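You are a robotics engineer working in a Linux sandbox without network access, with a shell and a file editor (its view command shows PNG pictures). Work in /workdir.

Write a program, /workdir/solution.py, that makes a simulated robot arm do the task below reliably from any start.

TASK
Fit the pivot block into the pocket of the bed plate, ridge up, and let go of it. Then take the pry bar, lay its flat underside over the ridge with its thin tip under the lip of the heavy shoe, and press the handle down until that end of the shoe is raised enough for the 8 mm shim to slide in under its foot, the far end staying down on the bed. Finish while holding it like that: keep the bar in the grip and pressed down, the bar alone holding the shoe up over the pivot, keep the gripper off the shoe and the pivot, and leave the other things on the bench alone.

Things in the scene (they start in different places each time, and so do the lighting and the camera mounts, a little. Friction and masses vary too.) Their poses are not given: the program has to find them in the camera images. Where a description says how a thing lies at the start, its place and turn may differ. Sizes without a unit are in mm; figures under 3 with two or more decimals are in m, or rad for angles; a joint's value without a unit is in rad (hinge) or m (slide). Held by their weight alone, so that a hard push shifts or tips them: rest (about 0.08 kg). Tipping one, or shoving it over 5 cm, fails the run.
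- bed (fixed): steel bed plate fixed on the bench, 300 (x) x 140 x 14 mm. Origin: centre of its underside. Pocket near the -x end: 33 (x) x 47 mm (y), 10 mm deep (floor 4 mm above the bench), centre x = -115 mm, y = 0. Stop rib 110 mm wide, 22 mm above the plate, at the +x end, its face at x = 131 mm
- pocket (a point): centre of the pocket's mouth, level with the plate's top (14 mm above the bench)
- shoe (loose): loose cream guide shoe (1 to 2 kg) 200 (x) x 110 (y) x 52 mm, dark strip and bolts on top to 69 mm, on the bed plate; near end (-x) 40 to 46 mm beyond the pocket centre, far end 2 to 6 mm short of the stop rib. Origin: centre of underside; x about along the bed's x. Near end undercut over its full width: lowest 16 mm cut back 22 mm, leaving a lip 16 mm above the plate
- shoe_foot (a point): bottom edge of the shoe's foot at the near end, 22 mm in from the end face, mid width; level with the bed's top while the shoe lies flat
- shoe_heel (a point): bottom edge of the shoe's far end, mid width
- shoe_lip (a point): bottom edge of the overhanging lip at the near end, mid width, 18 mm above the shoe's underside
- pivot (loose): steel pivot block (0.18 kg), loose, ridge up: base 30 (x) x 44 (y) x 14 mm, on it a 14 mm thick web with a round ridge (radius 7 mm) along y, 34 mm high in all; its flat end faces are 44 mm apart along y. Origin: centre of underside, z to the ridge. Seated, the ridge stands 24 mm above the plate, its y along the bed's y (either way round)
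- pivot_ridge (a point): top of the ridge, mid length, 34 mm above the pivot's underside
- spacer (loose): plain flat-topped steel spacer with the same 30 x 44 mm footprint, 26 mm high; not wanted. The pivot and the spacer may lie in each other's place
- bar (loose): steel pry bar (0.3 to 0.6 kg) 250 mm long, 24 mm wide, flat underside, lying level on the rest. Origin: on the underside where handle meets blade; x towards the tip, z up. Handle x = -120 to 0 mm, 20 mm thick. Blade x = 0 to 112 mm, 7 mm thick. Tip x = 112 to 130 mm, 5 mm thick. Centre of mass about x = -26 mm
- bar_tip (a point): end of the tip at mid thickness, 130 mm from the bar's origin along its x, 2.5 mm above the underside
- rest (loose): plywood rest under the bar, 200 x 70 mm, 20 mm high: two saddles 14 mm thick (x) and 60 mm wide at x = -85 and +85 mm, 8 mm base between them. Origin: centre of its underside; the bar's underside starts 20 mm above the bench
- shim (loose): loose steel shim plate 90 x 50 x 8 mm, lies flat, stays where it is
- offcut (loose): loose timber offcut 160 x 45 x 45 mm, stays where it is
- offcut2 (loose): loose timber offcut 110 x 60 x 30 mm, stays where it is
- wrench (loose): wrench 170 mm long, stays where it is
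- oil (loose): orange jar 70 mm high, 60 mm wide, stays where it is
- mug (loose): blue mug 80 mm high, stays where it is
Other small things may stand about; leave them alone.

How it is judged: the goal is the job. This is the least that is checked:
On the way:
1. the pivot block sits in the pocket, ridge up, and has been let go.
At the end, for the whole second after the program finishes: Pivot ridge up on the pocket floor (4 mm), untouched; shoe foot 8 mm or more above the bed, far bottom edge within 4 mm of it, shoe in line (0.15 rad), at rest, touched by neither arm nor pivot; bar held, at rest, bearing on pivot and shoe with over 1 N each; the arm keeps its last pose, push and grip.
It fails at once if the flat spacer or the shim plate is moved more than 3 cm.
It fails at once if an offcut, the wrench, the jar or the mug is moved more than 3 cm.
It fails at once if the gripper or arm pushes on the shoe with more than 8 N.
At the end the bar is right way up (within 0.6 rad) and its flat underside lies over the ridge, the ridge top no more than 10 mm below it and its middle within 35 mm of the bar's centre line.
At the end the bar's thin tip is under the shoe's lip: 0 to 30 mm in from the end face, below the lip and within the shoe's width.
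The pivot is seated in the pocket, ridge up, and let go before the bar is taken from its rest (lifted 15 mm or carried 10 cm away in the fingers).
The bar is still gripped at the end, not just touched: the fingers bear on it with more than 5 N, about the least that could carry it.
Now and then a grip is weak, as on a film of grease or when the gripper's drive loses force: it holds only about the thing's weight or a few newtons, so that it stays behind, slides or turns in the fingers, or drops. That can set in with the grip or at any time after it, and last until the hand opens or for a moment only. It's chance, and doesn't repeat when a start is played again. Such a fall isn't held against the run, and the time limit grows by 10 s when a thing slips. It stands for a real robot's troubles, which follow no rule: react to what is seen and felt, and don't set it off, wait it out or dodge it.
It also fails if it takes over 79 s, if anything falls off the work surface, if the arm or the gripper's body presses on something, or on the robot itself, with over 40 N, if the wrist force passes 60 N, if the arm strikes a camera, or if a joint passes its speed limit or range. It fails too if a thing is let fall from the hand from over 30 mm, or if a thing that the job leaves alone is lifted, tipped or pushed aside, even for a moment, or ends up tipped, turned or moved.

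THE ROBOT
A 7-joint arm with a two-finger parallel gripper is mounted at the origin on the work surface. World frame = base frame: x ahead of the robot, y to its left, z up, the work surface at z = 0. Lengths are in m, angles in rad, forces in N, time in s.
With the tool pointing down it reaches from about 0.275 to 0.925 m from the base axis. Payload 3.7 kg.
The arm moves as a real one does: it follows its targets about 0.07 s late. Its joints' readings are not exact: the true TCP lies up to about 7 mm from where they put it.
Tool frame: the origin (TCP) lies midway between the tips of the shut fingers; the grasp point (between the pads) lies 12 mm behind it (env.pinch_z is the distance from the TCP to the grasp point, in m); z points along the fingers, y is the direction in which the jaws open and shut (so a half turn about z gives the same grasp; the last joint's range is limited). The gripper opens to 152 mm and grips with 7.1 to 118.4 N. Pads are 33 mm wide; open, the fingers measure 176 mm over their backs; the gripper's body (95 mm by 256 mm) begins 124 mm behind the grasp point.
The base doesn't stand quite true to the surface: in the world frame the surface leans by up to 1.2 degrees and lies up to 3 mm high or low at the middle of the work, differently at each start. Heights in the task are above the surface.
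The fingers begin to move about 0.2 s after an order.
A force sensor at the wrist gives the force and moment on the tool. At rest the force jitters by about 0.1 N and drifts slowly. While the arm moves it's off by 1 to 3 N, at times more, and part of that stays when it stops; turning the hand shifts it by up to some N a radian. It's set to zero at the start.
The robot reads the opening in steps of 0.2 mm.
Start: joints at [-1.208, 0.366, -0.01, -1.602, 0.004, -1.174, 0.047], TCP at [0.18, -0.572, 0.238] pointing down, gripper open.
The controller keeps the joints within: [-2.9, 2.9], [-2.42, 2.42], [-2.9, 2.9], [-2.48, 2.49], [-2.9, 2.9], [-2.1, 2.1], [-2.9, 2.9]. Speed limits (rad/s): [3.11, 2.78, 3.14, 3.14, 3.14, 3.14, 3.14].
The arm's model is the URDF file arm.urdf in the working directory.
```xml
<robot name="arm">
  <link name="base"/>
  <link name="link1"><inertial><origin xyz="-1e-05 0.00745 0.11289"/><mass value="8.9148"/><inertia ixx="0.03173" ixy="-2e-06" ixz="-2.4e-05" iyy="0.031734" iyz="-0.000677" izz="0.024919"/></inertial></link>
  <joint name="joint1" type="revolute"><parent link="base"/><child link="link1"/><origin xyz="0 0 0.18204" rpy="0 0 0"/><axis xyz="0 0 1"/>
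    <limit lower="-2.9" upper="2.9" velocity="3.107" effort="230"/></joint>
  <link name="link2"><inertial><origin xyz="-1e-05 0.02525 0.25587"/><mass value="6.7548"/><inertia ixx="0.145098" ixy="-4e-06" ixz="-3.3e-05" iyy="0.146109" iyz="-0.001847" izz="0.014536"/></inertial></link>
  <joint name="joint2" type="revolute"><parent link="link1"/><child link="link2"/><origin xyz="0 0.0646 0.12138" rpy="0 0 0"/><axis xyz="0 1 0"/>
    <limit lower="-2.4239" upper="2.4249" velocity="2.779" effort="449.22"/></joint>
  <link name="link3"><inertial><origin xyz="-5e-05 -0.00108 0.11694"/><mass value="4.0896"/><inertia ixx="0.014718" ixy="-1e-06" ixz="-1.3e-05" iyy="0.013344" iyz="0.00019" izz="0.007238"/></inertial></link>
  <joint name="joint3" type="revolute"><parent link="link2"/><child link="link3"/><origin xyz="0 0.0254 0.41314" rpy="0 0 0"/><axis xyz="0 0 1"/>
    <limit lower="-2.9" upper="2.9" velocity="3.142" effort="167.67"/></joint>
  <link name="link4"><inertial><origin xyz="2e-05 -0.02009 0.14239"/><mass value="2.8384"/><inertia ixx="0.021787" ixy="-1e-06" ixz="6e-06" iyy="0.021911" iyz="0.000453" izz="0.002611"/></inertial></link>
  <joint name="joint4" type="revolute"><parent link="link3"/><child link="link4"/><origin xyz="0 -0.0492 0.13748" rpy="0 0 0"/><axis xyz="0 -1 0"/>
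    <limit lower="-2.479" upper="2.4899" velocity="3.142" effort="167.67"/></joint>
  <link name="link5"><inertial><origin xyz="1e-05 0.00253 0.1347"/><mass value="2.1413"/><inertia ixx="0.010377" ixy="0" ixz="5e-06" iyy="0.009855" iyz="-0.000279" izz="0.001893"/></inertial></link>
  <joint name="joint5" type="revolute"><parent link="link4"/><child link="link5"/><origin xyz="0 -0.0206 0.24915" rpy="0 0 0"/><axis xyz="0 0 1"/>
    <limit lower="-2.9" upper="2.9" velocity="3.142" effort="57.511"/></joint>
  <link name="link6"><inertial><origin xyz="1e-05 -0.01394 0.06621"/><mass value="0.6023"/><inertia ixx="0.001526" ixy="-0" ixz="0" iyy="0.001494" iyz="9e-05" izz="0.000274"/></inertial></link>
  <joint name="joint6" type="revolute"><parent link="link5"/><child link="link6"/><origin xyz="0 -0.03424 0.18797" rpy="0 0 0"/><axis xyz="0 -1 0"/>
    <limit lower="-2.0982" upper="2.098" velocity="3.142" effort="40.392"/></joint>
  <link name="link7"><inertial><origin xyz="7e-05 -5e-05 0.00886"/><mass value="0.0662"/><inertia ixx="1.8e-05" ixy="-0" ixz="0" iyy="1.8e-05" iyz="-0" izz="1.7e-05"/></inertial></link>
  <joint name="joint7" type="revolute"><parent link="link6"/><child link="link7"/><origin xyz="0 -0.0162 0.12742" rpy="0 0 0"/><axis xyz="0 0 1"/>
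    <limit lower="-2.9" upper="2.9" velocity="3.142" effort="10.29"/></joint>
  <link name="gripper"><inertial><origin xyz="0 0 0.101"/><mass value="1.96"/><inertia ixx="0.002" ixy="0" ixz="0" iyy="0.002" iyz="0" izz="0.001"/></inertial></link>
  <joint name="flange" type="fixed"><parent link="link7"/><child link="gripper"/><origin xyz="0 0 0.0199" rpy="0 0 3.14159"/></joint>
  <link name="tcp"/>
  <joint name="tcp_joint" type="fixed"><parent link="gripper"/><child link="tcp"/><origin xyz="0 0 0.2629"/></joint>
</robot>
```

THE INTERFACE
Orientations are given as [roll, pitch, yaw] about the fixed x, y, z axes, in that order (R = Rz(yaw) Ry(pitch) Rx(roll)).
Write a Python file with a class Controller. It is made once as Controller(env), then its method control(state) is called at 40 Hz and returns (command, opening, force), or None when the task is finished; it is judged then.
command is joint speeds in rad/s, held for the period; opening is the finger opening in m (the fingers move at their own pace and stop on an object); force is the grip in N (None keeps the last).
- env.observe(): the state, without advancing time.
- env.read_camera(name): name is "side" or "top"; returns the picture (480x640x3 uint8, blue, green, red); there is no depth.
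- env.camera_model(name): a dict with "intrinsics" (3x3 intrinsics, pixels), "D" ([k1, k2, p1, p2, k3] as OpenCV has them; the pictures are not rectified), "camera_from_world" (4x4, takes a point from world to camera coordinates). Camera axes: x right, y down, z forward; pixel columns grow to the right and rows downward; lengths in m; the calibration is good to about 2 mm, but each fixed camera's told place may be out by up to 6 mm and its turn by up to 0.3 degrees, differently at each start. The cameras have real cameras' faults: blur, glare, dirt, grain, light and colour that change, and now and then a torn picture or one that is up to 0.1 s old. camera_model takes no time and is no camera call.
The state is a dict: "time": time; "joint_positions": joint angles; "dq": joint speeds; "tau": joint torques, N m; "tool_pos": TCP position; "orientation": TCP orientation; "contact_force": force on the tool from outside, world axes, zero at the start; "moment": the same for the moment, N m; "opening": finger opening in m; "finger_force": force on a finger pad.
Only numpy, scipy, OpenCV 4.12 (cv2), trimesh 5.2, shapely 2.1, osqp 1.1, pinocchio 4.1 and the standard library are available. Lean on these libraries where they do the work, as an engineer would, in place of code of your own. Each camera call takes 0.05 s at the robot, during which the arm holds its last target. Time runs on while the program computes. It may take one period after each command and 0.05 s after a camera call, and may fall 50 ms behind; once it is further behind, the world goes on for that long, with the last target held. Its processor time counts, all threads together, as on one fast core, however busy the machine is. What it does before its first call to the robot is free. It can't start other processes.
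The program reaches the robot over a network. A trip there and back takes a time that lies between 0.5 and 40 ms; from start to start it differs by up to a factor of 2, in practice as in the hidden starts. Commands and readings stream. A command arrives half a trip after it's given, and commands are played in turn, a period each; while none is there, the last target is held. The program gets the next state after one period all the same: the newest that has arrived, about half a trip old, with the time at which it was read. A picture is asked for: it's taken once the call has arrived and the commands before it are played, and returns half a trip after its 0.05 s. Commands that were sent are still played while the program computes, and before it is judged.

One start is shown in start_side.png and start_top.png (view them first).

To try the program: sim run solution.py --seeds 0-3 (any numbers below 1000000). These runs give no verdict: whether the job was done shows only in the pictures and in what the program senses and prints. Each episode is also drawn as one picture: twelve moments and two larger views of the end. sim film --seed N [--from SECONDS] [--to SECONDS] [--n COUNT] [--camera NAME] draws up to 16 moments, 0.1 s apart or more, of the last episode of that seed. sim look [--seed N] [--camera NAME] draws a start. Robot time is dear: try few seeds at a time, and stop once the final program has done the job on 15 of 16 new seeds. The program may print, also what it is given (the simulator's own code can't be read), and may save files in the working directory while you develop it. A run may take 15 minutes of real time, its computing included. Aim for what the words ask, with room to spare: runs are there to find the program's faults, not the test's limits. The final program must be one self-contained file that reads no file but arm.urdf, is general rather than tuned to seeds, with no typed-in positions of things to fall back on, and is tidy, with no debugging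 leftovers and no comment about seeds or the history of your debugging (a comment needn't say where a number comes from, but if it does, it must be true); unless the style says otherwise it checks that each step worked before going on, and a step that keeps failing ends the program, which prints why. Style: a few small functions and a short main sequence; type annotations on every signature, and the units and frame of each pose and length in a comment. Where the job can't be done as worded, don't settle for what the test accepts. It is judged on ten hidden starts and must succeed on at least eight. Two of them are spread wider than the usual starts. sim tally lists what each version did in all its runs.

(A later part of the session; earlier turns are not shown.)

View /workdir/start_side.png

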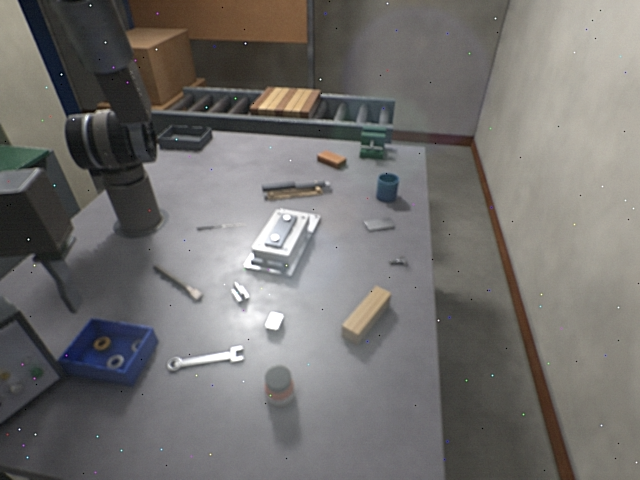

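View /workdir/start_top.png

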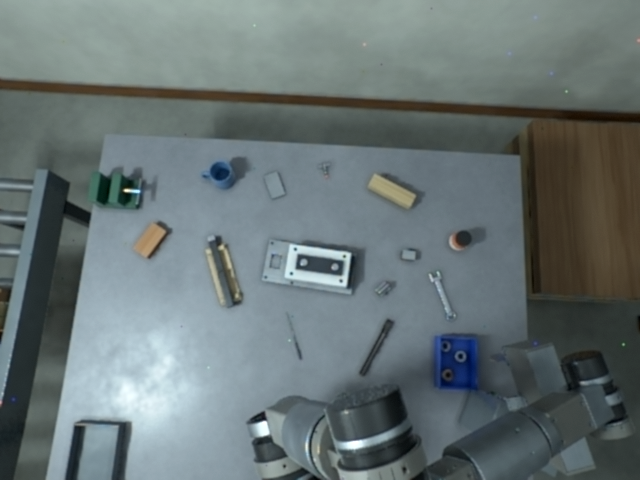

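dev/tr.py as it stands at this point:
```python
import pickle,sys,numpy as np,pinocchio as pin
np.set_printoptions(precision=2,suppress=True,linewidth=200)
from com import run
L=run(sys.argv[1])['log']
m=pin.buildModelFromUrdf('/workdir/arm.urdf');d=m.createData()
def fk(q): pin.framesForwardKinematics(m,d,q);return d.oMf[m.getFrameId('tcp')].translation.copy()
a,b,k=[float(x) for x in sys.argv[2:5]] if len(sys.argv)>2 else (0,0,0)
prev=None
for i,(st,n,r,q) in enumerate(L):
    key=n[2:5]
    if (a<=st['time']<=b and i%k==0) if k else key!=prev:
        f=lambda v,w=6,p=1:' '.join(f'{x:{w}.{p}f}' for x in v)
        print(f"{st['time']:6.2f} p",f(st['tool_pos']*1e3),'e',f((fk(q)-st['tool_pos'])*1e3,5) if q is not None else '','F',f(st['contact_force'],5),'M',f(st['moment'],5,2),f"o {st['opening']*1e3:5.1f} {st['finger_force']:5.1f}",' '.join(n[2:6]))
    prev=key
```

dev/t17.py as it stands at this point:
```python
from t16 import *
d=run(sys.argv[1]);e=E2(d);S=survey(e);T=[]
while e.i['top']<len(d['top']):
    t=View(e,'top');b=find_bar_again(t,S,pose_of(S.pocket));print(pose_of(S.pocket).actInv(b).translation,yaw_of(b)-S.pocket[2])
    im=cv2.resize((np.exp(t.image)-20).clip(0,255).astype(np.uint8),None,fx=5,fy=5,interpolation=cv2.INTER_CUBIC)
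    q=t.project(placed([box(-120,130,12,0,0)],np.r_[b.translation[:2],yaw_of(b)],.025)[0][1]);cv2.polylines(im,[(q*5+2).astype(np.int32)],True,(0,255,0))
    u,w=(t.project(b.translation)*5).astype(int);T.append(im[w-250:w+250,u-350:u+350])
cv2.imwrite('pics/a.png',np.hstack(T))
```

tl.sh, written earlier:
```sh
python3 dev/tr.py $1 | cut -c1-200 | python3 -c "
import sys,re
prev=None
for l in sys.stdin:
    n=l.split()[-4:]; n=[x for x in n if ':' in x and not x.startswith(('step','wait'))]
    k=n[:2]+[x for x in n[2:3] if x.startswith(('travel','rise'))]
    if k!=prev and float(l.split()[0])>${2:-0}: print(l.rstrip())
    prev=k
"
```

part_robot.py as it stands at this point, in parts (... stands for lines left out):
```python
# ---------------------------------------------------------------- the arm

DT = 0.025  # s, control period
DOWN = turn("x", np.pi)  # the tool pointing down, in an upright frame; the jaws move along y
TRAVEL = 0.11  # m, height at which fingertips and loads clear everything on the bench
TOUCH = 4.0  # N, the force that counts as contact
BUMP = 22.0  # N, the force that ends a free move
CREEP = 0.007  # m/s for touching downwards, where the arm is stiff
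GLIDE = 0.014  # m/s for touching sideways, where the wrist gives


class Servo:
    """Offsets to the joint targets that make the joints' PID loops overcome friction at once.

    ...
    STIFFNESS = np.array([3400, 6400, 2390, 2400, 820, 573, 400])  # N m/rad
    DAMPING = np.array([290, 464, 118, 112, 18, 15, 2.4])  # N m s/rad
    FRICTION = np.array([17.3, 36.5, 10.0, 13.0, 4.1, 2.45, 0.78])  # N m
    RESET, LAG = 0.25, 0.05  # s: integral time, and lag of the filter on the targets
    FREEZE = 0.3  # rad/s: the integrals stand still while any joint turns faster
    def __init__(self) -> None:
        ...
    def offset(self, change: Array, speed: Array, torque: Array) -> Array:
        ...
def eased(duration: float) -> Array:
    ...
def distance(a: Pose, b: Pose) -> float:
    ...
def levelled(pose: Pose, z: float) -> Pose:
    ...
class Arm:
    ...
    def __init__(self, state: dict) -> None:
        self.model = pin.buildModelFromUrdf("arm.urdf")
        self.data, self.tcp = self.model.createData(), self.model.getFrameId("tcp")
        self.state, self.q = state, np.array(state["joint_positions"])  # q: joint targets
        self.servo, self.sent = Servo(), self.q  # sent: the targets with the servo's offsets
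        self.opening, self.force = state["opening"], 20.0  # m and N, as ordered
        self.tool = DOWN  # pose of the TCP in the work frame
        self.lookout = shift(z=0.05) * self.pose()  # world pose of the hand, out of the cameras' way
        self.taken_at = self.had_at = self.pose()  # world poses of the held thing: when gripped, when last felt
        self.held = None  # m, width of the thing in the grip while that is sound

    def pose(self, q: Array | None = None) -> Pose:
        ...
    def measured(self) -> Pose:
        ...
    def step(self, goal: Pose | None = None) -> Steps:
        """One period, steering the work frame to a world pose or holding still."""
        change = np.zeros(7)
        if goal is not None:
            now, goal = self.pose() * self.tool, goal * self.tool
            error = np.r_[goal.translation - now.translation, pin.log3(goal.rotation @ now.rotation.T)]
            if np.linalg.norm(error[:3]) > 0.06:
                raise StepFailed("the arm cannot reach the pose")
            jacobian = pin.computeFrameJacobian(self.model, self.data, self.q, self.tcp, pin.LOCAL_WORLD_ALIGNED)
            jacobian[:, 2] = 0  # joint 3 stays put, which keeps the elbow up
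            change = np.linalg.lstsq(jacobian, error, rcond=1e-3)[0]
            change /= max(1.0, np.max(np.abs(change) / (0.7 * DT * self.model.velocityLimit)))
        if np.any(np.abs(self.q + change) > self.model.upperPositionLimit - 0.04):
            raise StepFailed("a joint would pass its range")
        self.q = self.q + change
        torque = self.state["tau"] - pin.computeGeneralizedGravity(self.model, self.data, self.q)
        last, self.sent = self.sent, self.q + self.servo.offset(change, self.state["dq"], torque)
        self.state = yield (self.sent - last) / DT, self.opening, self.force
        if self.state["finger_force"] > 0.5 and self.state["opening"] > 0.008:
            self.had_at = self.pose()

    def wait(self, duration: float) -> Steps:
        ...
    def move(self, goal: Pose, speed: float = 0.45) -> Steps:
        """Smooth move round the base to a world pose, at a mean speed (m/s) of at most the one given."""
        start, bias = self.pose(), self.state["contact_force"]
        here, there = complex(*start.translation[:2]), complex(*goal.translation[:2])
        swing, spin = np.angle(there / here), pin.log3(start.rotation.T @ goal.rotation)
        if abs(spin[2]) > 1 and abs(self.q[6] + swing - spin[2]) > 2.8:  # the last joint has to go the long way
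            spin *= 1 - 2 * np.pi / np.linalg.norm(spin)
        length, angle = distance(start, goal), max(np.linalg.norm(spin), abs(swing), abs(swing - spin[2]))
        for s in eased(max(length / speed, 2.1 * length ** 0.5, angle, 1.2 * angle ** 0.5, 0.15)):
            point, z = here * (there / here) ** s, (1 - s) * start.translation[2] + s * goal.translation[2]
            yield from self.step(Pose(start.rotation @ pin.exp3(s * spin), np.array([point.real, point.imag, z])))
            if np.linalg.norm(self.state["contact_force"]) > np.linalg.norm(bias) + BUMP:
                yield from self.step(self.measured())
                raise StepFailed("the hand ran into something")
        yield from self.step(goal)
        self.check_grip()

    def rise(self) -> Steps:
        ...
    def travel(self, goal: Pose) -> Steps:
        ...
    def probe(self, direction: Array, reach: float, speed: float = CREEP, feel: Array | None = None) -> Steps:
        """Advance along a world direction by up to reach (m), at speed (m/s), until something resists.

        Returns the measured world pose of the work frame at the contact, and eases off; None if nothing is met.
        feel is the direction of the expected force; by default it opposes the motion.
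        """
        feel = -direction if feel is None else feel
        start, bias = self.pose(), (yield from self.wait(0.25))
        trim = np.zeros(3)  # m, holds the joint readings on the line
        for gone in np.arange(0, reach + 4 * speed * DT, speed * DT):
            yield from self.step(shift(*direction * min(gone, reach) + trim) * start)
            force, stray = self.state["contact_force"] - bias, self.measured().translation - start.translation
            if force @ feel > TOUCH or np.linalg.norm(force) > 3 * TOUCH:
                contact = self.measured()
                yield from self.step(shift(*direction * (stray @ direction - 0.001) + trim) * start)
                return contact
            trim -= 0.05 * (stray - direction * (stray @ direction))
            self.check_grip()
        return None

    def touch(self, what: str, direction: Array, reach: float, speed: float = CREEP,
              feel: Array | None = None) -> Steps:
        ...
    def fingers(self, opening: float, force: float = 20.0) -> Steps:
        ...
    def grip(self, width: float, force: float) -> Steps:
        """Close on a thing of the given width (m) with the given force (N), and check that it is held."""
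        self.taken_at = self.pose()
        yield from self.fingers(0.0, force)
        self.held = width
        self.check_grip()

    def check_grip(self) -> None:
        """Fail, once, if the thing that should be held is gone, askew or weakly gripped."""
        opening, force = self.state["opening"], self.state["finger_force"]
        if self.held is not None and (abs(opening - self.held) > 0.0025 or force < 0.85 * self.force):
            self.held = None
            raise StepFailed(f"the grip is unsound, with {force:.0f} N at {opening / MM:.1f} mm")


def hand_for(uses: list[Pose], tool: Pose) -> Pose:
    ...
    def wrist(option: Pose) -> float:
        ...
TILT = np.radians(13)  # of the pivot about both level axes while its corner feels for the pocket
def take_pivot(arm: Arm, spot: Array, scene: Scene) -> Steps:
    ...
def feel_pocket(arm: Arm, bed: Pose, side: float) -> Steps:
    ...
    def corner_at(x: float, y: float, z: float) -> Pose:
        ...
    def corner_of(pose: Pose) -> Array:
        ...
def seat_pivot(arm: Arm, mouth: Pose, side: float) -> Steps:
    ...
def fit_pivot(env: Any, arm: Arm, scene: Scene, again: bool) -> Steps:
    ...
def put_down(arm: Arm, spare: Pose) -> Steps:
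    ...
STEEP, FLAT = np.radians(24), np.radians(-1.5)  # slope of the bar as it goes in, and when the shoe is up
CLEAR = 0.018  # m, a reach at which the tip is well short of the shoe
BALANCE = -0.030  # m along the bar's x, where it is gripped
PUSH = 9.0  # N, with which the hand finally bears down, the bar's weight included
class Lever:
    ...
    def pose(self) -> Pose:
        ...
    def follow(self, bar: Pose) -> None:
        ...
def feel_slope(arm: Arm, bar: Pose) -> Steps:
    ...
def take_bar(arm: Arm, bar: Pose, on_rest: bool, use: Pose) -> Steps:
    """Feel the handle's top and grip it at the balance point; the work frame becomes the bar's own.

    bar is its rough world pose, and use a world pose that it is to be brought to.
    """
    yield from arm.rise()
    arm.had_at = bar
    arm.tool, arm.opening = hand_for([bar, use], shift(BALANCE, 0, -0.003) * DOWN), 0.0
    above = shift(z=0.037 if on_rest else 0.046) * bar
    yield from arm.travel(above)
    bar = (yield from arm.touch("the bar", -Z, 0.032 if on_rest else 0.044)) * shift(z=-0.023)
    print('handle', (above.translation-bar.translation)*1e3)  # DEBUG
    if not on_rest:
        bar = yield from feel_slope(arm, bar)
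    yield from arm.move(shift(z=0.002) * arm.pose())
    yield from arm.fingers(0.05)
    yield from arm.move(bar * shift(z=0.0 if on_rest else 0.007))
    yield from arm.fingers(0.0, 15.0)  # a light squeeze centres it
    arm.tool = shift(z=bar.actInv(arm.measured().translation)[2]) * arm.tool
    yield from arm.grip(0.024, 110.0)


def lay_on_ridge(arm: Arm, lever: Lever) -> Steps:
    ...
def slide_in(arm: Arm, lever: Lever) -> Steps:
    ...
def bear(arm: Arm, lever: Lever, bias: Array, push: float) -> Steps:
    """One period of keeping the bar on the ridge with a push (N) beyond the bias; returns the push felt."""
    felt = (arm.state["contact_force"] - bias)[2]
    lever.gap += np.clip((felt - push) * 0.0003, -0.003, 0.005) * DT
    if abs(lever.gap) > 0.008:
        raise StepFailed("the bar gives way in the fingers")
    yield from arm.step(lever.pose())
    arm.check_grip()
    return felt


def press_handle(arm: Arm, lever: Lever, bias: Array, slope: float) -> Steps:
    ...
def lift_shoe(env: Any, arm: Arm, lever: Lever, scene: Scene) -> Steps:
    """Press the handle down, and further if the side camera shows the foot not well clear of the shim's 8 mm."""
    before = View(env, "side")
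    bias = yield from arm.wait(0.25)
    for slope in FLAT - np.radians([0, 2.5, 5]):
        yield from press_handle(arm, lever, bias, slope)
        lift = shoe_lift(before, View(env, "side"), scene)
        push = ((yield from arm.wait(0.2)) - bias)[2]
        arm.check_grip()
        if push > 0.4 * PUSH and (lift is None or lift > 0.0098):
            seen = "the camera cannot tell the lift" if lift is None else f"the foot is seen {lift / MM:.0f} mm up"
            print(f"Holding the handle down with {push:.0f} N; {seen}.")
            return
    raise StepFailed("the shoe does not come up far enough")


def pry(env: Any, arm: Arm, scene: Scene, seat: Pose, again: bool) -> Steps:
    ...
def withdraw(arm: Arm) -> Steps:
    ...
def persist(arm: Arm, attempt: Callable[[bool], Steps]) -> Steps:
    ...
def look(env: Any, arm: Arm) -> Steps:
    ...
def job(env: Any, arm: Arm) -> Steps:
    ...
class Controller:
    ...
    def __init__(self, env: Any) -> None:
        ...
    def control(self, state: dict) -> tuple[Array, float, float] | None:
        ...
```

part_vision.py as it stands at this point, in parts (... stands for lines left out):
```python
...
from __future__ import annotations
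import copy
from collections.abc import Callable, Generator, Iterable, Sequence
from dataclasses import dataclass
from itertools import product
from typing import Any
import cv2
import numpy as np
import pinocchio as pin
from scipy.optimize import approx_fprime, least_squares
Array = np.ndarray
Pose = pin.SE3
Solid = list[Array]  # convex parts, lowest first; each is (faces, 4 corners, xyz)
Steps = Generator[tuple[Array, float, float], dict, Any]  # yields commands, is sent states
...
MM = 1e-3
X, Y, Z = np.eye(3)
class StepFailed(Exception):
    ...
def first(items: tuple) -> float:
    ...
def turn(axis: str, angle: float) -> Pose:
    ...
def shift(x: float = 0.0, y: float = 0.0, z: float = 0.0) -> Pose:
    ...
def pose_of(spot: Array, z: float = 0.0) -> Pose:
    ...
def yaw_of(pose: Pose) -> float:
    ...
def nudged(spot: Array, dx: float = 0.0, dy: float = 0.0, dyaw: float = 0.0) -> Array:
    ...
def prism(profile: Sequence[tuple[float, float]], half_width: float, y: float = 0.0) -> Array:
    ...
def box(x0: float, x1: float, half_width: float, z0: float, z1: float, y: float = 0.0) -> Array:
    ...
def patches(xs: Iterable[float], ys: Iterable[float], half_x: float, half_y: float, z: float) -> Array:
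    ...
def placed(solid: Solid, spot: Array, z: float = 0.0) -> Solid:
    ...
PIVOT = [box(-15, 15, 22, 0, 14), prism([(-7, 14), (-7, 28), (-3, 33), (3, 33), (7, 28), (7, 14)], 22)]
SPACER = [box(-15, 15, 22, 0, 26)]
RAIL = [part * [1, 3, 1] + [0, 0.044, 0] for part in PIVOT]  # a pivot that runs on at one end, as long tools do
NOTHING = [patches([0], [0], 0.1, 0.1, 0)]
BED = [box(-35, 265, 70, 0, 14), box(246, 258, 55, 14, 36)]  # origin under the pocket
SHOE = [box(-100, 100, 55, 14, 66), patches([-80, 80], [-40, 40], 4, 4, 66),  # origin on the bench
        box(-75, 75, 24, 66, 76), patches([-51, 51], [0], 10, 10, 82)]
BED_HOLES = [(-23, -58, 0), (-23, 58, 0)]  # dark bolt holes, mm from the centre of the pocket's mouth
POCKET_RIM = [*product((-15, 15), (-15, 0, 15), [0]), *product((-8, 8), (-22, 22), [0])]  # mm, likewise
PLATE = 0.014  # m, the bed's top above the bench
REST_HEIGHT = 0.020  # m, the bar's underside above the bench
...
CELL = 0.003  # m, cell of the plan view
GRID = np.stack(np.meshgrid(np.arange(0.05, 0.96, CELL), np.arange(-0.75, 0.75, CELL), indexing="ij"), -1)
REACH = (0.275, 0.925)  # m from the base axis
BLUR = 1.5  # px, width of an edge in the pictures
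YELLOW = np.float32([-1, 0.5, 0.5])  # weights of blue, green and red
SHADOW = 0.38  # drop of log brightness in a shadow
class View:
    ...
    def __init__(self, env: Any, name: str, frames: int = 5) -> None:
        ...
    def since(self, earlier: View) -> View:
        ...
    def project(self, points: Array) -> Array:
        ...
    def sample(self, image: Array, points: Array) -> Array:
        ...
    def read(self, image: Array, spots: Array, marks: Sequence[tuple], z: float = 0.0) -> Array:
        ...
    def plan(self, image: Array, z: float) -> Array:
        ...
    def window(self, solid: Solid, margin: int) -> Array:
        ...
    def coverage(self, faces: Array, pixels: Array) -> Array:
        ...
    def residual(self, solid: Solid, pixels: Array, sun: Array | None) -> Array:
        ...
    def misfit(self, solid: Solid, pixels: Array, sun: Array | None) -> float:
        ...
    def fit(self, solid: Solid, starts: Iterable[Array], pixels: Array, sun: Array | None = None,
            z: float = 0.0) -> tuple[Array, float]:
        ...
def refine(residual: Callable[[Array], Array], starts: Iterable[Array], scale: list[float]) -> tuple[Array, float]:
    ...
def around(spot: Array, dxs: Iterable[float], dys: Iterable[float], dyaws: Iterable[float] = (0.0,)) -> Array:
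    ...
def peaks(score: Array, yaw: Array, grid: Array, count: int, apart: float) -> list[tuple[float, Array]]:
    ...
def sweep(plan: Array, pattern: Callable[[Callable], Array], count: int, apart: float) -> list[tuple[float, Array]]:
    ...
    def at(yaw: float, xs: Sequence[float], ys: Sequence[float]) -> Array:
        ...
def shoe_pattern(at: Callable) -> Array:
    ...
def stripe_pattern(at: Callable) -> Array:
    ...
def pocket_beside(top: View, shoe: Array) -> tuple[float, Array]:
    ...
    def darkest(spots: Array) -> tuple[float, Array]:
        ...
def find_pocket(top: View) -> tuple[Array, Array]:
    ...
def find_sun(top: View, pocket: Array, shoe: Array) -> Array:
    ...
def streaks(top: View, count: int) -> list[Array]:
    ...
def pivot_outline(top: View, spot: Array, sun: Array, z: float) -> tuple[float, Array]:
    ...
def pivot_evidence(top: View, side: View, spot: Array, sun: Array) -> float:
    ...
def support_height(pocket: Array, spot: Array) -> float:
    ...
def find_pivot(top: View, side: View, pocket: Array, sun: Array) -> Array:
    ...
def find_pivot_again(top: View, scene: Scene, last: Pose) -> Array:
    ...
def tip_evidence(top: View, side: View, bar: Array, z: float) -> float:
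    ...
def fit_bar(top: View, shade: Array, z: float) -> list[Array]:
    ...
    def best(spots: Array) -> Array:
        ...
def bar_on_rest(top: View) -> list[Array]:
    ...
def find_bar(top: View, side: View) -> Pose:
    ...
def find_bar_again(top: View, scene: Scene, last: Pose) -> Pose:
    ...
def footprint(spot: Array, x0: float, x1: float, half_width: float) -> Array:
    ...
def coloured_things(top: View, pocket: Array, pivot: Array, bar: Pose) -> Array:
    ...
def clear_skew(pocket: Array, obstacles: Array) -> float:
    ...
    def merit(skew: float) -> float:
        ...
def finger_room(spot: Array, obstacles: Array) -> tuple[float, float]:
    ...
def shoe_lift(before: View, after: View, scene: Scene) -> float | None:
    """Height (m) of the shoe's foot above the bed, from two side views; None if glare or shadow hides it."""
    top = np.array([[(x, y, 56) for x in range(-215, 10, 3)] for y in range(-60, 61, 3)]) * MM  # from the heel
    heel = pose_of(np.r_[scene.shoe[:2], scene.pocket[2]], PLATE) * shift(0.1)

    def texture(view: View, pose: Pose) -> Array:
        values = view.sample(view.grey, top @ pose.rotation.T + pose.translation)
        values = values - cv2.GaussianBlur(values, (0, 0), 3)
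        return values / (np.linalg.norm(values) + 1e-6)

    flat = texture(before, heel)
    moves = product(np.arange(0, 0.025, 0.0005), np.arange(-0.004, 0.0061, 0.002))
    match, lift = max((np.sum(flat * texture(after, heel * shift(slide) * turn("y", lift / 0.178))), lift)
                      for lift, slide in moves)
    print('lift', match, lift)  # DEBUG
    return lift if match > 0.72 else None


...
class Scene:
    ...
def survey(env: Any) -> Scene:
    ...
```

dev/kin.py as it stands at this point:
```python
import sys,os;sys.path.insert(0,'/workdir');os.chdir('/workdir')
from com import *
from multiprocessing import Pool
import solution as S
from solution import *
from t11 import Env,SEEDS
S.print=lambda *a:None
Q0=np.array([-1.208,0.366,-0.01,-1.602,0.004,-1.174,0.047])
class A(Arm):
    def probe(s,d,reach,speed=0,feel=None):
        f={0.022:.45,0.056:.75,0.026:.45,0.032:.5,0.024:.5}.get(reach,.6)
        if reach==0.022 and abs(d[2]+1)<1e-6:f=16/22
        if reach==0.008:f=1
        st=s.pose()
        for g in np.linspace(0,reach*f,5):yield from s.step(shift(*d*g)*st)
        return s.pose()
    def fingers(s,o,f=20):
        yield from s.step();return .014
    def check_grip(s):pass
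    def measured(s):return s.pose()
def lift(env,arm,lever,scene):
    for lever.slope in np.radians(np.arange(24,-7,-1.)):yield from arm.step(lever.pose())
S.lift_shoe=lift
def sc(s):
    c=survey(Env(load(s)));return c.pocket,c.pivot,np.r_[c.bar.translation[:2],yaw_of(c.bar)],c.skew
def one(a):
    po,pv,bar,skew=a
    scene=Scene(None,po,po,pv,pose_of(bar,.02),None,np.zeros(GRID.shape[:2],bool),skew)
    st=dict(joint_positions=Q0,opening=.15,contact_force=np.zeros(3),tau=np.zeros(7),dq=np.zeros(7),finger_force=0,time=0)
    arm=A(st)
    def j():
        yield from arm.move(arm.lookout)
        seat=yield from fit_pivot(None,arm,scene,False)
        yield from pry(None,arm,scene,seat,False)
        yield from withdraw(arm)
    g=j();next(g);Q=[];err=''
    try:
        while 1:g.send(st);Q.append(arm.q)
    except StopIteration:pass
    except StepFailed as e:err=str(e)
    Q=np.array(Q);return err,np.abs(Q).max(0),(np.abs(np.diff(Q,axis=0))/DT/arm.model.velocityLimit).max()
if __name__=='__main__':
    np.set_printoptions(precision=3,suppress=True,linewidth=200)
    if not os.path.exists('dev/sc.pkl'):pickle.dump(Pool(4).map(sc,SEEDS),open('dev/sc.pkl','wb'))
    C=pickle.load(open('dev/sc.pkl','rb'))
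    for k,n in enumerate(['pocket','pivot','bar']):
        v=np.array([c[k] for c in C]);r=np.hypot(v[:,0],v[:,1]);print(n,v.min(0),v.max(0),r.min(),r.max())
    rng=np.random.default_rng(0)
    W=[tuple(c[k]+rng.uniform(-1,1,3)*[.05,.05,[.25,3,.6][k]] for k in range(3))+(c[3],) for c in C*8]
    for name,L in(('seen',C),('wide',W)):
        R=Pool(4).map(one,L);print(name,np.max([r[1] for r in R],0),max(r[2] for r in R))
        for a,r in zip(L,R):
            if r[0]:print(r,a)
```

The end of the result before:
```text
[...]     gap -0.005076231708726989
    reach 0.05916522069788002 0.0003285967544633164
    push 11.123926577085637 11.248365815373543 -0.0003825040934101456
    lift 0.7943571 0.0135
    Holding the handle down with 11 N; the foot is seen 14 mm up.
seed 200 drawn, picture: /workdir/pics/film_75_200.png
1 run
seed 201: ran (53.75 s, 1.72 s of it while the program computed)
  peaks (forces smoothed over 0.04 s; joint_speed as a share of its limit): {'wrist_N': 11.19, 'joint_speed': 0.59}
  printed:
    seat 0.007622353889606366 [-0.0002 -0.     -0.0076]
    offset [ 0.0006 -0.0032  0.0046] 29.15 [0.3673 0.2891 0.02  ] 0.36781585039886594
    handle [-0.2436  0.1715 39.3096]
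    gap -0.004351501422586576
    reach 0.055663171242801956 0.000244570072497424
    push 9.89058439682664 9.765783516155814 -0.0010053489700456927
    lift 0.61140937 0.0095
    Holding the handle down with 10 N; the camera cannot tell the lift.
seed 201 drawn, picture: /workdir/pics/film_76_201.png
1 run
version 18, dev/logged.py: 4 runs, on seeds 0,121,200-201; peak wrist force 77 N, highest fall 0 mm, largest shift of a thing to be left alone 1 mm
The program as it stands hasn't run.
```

```bash
cd /workdir && bash dev/tl.sh 121 39; python3 dev/tr.py 121 62.3 63.4 2 | cut -c1-112;  python3 dev/tr.py 121 42 44.2 4 | cut -c1-112; sed -i 's/e=E2(d)/e=E2(d)/' dev/t17.py; python3 dev/t17.py 121
```

View /workdir/pics/a.png

```text
 41.01 p  492.1  252.6   79.5 e  -1.1   1.5   0.0 F  -0.6  -0.8   0.6 M -1.26  0.02  0.05 o  23.5 109.9 pry:954 slide_in:899 move:621 step:599
 41.21 p  492.5  258.3   81.7 e  -0.9   1.2   0.2 F   0.4   0.2  -1.3 M -1.28 -0.09 -0.01 o  23.5 109.9 pry:955 lift_shoe:932 wait:607 step:599
 41.72 p  493.7  261.9   86.0 e  -2.2  -2.4  -4.1 F   0.2  -0.4  -3.7 M -1.25 -0.07  0.00 o  23.5 109.9 pry:955 lift_shoe:934 press_handle:917 bear:908
 43.77 p  492.2  266.4   61.6 e  -0.9  -0.7  -2.1 F   1.6  -0.2   1.1 M -0.55 -0.39  0.05 o  23.8  82.3 pry:960 move:621 step:599
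 44.32 p  493.0  257.9   83.7 e  -1.3   0.6   0.5 F   0.8   1.9  -2.2 M -0.21 -0.05 -0.04 o  23.5 110.0 pry:960 move:625 step:599
 44.34 p  493.0  257.7   84.0 e  -1.4   0.8   0.2 F   0.5   1.4  -2.5 M -0.37 -0.15 -0.03 o  23.5 110.0 pry:960 move:621 step:599
 44.94 p  490.7  286.5   97.5 e  -0.4  -1.1  -1.3 F   0.1   0.8  -3.6 M -1.08 -0.07  0.02 o  23.5 110.0 pry:960 move:625 step:599
 44.97 p  490.6  286.8   97.5 e  -0.3  -1.3  -1.3 F   0.3   0.4  -3.4 M -1.10 -0.08  0.01 o  23.5 110.0 pry:961 put_down:804 move:621 step:599
 45.14 p  490.6  286.7   97.5 e  -0.3  -1.2  -1.3 F  -0.0  -0.2  -3.5 M -1.23 -0.06  0.01 o  23.5 110.0 pry:961 put_down:805 move:621 step:599
 46.04 p  488.0  297.2   42.4 e   1.8  -2.4   1.6 F  -0.6   1.1  -4.4 M  0.58  0.04  0.00 o  23.5 110.0 pry:961 put_down:807 probe:647 wait:607
 47.99 p  490.3  294.5   27.8 e  -0.9  -0.2   1.1 F  -1.2  -0.4   5.8 M  0.27  0.16  0.01 o  24.0  22.2 withdraw:969 fingers:673 step:599
 48.47 p  489.6  295.2   29.4 e  -0.2  -1.0  -0.5 F   0.0   0.1  -0.4 M  0.27  0.07 -0.02 o  36.0   0.1 withdraw:971 travel:636 rise:632 move:621
 49.09 p  491.9  295.5  114.4 e  -2.5  -1.3  -4.4 F   0.4  -0.8   2.4 M -0.01 -0.03 -0.00 o  36.0   0.0 withdraw:971 travel:637 move:621 step:599
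 51.19 p  176.9 -573.2  288.7 e   3.1   1.4  -0.9 F   0.3  -0.2   0.6 M  0.04 -0.04  0.02 o  36.0   0.0 withdraw:971 travel:638 move:621 step:599
 51.37 p  176.7 -572.9  289.1 e   3.3   1.1  -1.3 F  -0.3   0.4   0.6 M  0.04  0.03 -0.01 o  36.0   0.0 withdraw:972 wait:607 step:599
 51.57 p  176.9 -573.4  289.5 e   3.1   1.5  -1.8 F  -0.3   0.0   0.5 M  0.01  0.00  0.01 o  36.0   0.0 pry:950 take_bar:863 travel:637 move:621
 54.92 p  480.9  293.5  107.4 e  -0.3  -0.7  -0.4 F   0.3  -0.5   0.3 M -0.00 -0.04 -0.01 o   0.5   0.0 pry:950 take_bar:863 travel:638 move:621
 55.42 p  479.4  292.4   56.8 e   1.2   0.4   1.6 F   0.4  -0.4  -2.1 M  0.04  0.01  0.00 o   0.5   0.0 pry:950 take_bar:864 touch:663 probe:647
 58.12 p  480.9  292.5   42.7 e  -0.7  -0.4   1.2 F  -0.6  -0.7   8.2 M -0.21  0.15  0.00 o   0.5   4.1 pry:950 take_bar:867 feel_slope:842 move:621
 62.14 p  481.7  293.3   45.5 e  -0.9  -0.1  -0.4 F   0.4  -1.2   0.7 M  0.30  0.02 -0.00 o   0.5   0.0 pry:950 take_bar:868 move:621 step:599
 62.32 p  480.7  292.4   46.1 e   0.1   0.8   0.9 F   0.3  -0.5   0.3 M  0.37  0.01  0.02 o   0.5   0.0 pry:950 take_bar:869 fingers:673 step:599
 62.94 p  481.6  293.4   47.7 e  -0.8  -0.3  -0.8 F   0.5  -0.3   0.5 M  0.40  0.00  0.01 o  49.8   0.0 pry:950 take_bar:870 move:621 step:599
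 62.34 p  480.9  292.5   46.5 e  -0.1   0.6   0.5 F   0.3  -0.2   1.0 M  0.37  0.01 -0.00 o   0.5   0.0 pry:950 
 62.39 p  481.2  292.9   47.1 e  -0.4   0.2  -0.1 F   0.6  -0.1   1.0 M  0.41 -0.01 -0.00 o   0.5   0.0 pry:950 
 62.44 p  481.3  293.1   47.3 e  -0.5   0.1  -0.3 F   0.5  -0.4   0.6 M  0.40  0.01  0.00 o   0.5   0.0 pry:950 
 62.49 p  481.4  293.1   47.3 e  -0.6  -0.0  -0.3 F   0.5  -0.3   0.7 M  0.40  0.01 -0.01 o   0.5   0.0 pry:950 
 62.54 p  481.4  293.2   47.4 e  -0.6  -0.1  -0.4 F   0.4  -0.2   0.7 M  0.40  0.03  0.01 o   2.0   0.0 pry:950 
 62.59 p  481.4  293.2   47.4 e  -0.6  -0.1  -0.4 F   0.6  -0.1   0.6 M  0.41  0.01  0.00 o   9.5   0.0 pry:950 
 62.64 p  481.4  293.3   47.5 e  -0.6  -0.1  -0.4 F   0.6  -0.1   0.8 M  0.40  0.03  0.01 o  19.5   0.0 pry:950 
 62.69 p  481.5  293.3   47.5 e  -0.7  -0.2  -0.5 F   0.5  -0.1   0.5 M  0.40  0.02  0.00 o  30.5   0.0 pry:950 
 62.74 p  481.5  293.3   47.6 e  -0.7  -0.2  -0.6 F   0.2  -0.4   0.5 M  0.39  0.04 -0.01 o  41.2   0.0 pry:950 
 62.79 p  481.5  293.4   47.7 e  -0.7  -0.2  -0.6 F   0.3  -0.4   0.6 M  0.41  0.02 -0.00 o  47.0   0.0 pry:950 
 62.84 p  481.6  293.4   47.7 e  -0.8  -0.2  -0.7 F   0.2  -0.2   0.4 M  0.40  0.02 -0.01 o  49.0   0.0 pry:950 
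 62.89 p  481.6  293.4   47.7 e  -0.8  -0.2  -0.7 F   0.5  -0.2   0.4 M  0.41  0.01  0.02 o  49.8   0.0 pry:950 
 62.94 p  481.6  293.4   47.7 e  -0.8  -0.3  -0.8 F   0.5  -0.3   0.5 M  0.40  0.00  0.01 o  49.8   0.0 pry:950 
 62.99 p  481.6  293.4   47.7 e  -0.8  -0.6  -2.6 F   0.6  -0.2   0.2 M  0.41  0.02  0.01 o  50.0   0.0 pry:950 
 63.04 p  481.7  293.5   47.6 e  -0.8  -1.4  -7.2 F   0.3  -0.5   2.7 M  0.31 -0.00  0.00 o  50.0   0.0 pry:950 
 63.09 p  482.1  293.9   45.7 e  -1.1  -2.7 -11.6 F  -0.3   0.6   2.5 M  0.46  0.09 -0.01 o  50.0   0.0 pry:950 
 63.14 p  482.7  293.4   41.3 e  -1.7  -3.1 -13.1 F   0.5  -0.1   1.7 M  0.42  0.00  0.00 o  50.0   0.0 pry:950 
 63.19 p  482.6  292.3   35.1 e  -1.5  -2.5 -10.1 F  -0.1   0.0   1.1 M  0.41 -0.02  0.00 o  50.0   0.0 pry:950 
 63.24 p  481.8  290.8   28.8 e  -0.7  -1.1  -4.5 F   0.1   0.3  -0.1 M  0.41  0.01 -0.01 o  50.0   0.1 pry:950 
 42.09 p  493.8  261.1   82.7 e  -2.2  -1.2  -1.8 F   0.6  -0.6  -1.7 M -1.38 -0.15 -0.01 o  23.5 109.9 pry:955 
 42.19 p  493.7  260.7   82.2 e  -2.1  -0.6  -1.6 F   0.4  -1.1  -0.5 M -1.41 -0.11 -0.03 o  23.5 109.9 pry:955 
 42.29 p  493.7  260.4   81.6 e  -2.2  -0.2  -1.6 F   0.3  -1.1  -0.5 M -1.40 -0.11 -0.00 o  23.5 109.9 pry:955 
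 42.39 p  493.7  260.5   81.1 e  -2.2  -0.0  -1.6 F   0.5  -1.3   0.5 M -1.43 -0.17  0.02 o  23.5 109.9 pry:955 
 42.49 p  493.6  260.7   80.4 e  -2.1   0.0  -1.6 F   0.8  -1.7   1.6 M -1.50 -0.27  0.02 o  23.5 109.9 pry:955 
 42.59 p  493.4  260.9   79.5 e  -1.9   0.1  -1.6 F   1.2  -2.1   2.5 M -1.60 -0.38  0.01 o  23.5 109.9 pry:955 
 42.69 p  493.1  261.1   78.5 e  -1.6   0.2  -1.6 F   1.6  -2.3   3.3 M -1.67 -0.44  0.01 o  23.5 109.9 pry:955 
 42.79 p  492.7  261.4   77.4 e  -1.2   0.3  -1.5 F   1.7  -2.8   3.6 M -1.72 -0.50  0.01 o  23.5 109.9 pry:955 
 42.89 p  492.3  261.7   76.2 e  -0.9   0.4  -1.6 F   0.5  -2.8   3.1 M -1.93 -0.37  0.03 o  23.5 109.9 pry:955 
 42.99 p  492.4  262.2   75.2 e  -0.9   0.3  -2.0 F   0.3  -3.1   1.6 M -1.87 -0.22  0.01 o  23.5 109.9 pry:955 
 43.09 p  492.3  262.8   74.1 e  -0.8   0.2  -2.5 F   0.4  -2.8   0.6 M -1.63 -0.17  0.02 o  23.5 109.9 pry:955 
 43.19 p  492.2  263.4   72.3 e  -0.8   0.0  -2.4 F   0.6  -1.1   2.2 M -1.42 -0.22  0.03 o  23.5 109.9 pry:955 
 43.29 p  492.2  264.0   70.4 e  -0.8  -0.1  -2.3 F   1.2  -0.5   3.8 M -1.28 -0.20  0.01 o  23.5 109.9 pry:955 
 43.39 p  492.2  264.5   68.7 e  -0.9  -0.2  -2.4 F   0.4  -1.6   5.0 M -1.15 -0.14  0.01 o  23.5 109.9 pry:955 
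 43.49 p  492.2  265.0   67.0 e  -0.9  -0.3  -2.5 F   0.1  -1.4   4.5 M -0.95 -0.16  0.04 o  23.5 109.9 pry:955 
 43.59 p  492.2  265.5   65.1 e  -0.9  -0.4  -2.6 F   1.0  -0.8   4.2 M -0.80 -0.21  0.02 o  23.5 109.9 pry:955 
 43.69 p  492.2  266.0   63.1 e  -0.9  -0.5  -2.7 F   0.9  -0.4   4.3 M -0.65 -0.22  0.04 o  23.5 109.9 pry:955 
 43.79 p  492.2  266.5   61.0 e  -0.9  -0.9  -1.4 F   2.5  -2.1  -1.0 M -1.10 -0.51  0.00 o  23.8  38.3 pry:960 
 43.89 p  491.6  267.3   60.6 e  -0.3  -2.4   2.1 F  -0.7   1.8  -1.5 M -0.23 -0.13  0.07 o  24.0  24.2 pry:960 
 43.99 p  490.9  267.3   63.0 e   0.7  -4.3   6.8 F   0.0  -1.4  -2.0 M -1.01 -0.28 -0.01 o  24.0  24.1 pry:960 
 44.09 p  490.8  265.8   70.1 e   0.9  -5.3   7.8 F  -0.3  -0.8  -1.4 M -0.76 -0.19  0.04 o  24.0  24.0 pry:960 
 44.19 p  491.5  261.8   78.3 e   0.1  -3.0   4.8 F   0.9  -1.7  -2.6 M -1.18 -0.10  0.01 o  23.5 110.0 pry:960 
[-0.10603706 -0.00800737  0.01      ] -6.241524231036733
```

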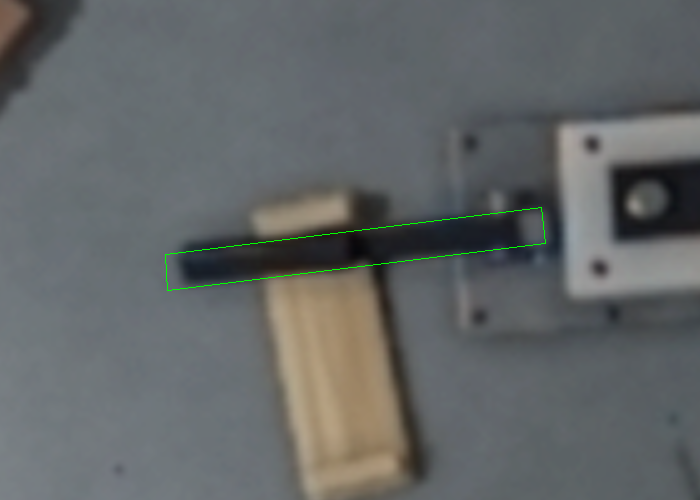

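```bash
cd /workdir && python3 - <<'E'
s=open('part_robot.py').read()
def rep(a,b):
    global s
    assert s.count(a)==1,a
    s=s.replace(a,b)
rep('''    yield from arm.move(bar * shift(z=0.0 if on_rest else 0.007))
''','''    if on_rest:
        yield from arm.move(bar)
    else:  # there is no telling what lies beside it
        yield from arm.probe(-bar.rotation[:, 2], bar.actInv(arm.pose().translation)[2] - 0.006, 1.3 * CREEP)
''')
rep('''            self.had_at = self.pose()

''','''            self.had_at = self.pose()
        self.slack = self.slack + DT if self.state["finger_force"] < 0.85 * self.force else 0.0

''')
rep('''while that is sound
''','''while that is sound
        self.slack = 0.0  # s for which the pads have felt less than the ordered grip
''')
rep('''    def check_grip(self) -> None:
        """Fail, once, if the thing that should be held is gone, askew or weakly gripped."""''','''    def check_grip(self, glitch: float = 0.0) -> None:
        """Fail, once, if the held thing is gone or askew, or has been weakly gripped for longer than a glitch (s)."""''')
rep("force < 0.85 * self.force):","self.slack > glitch):")
rep("            self.check_grip()\n        return None","            self.check_grip(GLITCH)\n        return None")
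rep("    arm.check_grip()\n    return felt","    arm.check_grip(GLITCH)\n    return felt")
rep("CREEP = 0.007","GLITCH = 0.6  # s, a dip in the pads' force that slow moves ignore; their touches show any slip\nCREEP = 0.007")
open('part_robot.py','w').write(s)
E
sed -i 's/match > 0.72/match > 0.78/' part_vision.py; sed -i 's/def check_grip(s)/def check_grip(s,g=0)/' dev/kin.py
bash dev/tl.sh 0 25 | cut -c1-170; sim film --seed 0 --from 33 --to 49 --n 6 --camera top
```

View /workdir/pics/film_74_0.png

```text
 25.57 p  682.8  115.3  130.4 e  -2.6   0.6  -4.4 F  -0.7  -0.2   1.9 M  0.03  0.01  0.01 o  24.0   0.0 pry:950 take_bar:863 travel:637 move:621
 28.50 p  411.6  401.8  108.1 e  -1.1  -0.0  -1.2 F   0.4  -2.2  -0.2 M -0.02 -0.02  0.02 o   0.5   0.0 pry:950 take_bar:863 travel:638 move:621
 28.98 p  409.6  401.2   62.0 e   1.0   0.6   1.3 F   0.7  -1.6  -2.4 M -0.05 -0.01  0.03 o   0.5   0.0 pry:950 take_bar:864 touch:663 probe:647
 31.15 p  410.4  402.1   51.3 e  -0.3  -0.9   1.1 F  -1.1  -2.4  12.9 M -0.06  0.44  0.02 o   0.5   6.5 pry:950 take_bar:868 move:621 step:599
 31.32 p  409.9  401.6   53.6 e   0.2  -0.4   0.7 F   0.3  -2.2   0.2 M -0.04  0.00  0.02 o   0.5   0.0 pry:950 take_bar:869 fingers:673 step:599
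 31.95 p  410.3  402.1   54.8 e  -0.2  -0.9  -0.5 F   0.1  -1.7   0.0 M -0.03 -0.02  0.01 o  49.8   0.0 pry:950 take_bar:870 move:621 step:599
 32.33 p  410.2  401.7   27.9 e   0.2   0.5   0.5 F  -0.1  -2.9  -3.2 M -0.05  0.02  0.02 o  50.0   0.0 pry:950 take_bar:871 fingers:673 step:599
 32.77 p  409.8  401.8   26.1 e   0.6   0.4   2.2 F  -0.1  -1.7  -0.4 M  0.03  0.03  0.03 o  24.2  14.9 pry:950 take_bar:873 grip:680 fingers:673
 33.08 p  410.1  402.2   27.1 e   0.3   0.0   1.3 F   0.9  -1.4  -4.3 M  0.06 -0.03  0.01 o  23.5 109.6 pry:953 lay_on_ridge:878 travel:636 rise:632
 33.67 p  411.6  404.2  108.0 e  -1.2  -2.1  -3.2 F   1.1  -1.6  -1.5 M  0.06 -0.04 -0.01 o  23.5 109.6 pry:953 lay_on_ridge:878 travel:637 move:621
 34.83 p  648.3  257.1  103.3 e  -0.5   0.9   1.5 F   0.0  -2.6  -3.7 M -0.06 -0.11  0.00 o  23.5 109.6 pry:953 lay_on_ridge:878 travel:638 move:621
 35.62 p  649.0  256.2  109.8 e  -0.2   1.7  -0.3 F  -0.4  -3.2  -5.1 M -1.45  0.42 -0.01 o  23.5 109.6 pry:953 lay_on_ridge:879 move:621 step:599
 35.88 p  650.4  248.9  106.1 e   0.2  -1.9  -1.0 F  -0.7  -3.9  -6.4 M -1.63  0.40 -0.03 o  23.5 109.6 pry:953 lay_on_ridge:880 touch:663 probe:647
 37.83 p  652.0  251.1   95.4 e  -0.5  -0.5   1.0 F  -0.5  -2.5  -1.8 M -1.75  0.31 -0.07 o  23.5 109.5 pry:953 lay_on_ridge:886 move:621 step:599
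 38.00 p  651.1  250.2   95.9 e   0.5   0.4   0.7 F  -0.3  -1.9  -4.2 M -1.38  0.37 -0.00 o  23.5 109.6 pry:954 slide_in:892 touch:663 probe:647
 41.58 p  658.7  209.0   80.0 e  -0.8   1.6  -0.3 F  -0.7  -1.6  -1.7 M -1.40  0.28 -0.01 o  23.5 109.5 pry:954 slide_in:899 move:621 step:599
 41.77 p  657.7  214.7   81.8 e  -0.4   1.6   0.4 F  -1.3  -0.8  -5.1 M -1.17  0.46  0.05 o  23.5 109.6 pry:955 lift_shoe:932 wait:607 step:599
 42.28 p  659.8  217.9   86.2 e  -2.5  -1.5  -4.0 F  -0.7  -1.7  -5.6 M -1.33  0.47  0.03 o  23.5 109.6 pry:955 lift_shoe:934 press_handle:917 bear:908
 47.98 p  661.4  222.3   38.3 e  -0.9  -0.3  -0.8 F  -1.9   0.6   6.5 M  0.07  0.28 -0.11 o  23.5 109.5 pry:955 lift_shoe:936 wait:607 step:599
 48.53 p  661.4  222.3   38.3 e  F  -2.0   0.9   6.7 M  0.08  0.29 -0.10 o  23.5 109.5
picture: /workdir/pics/part_2_0.png
```

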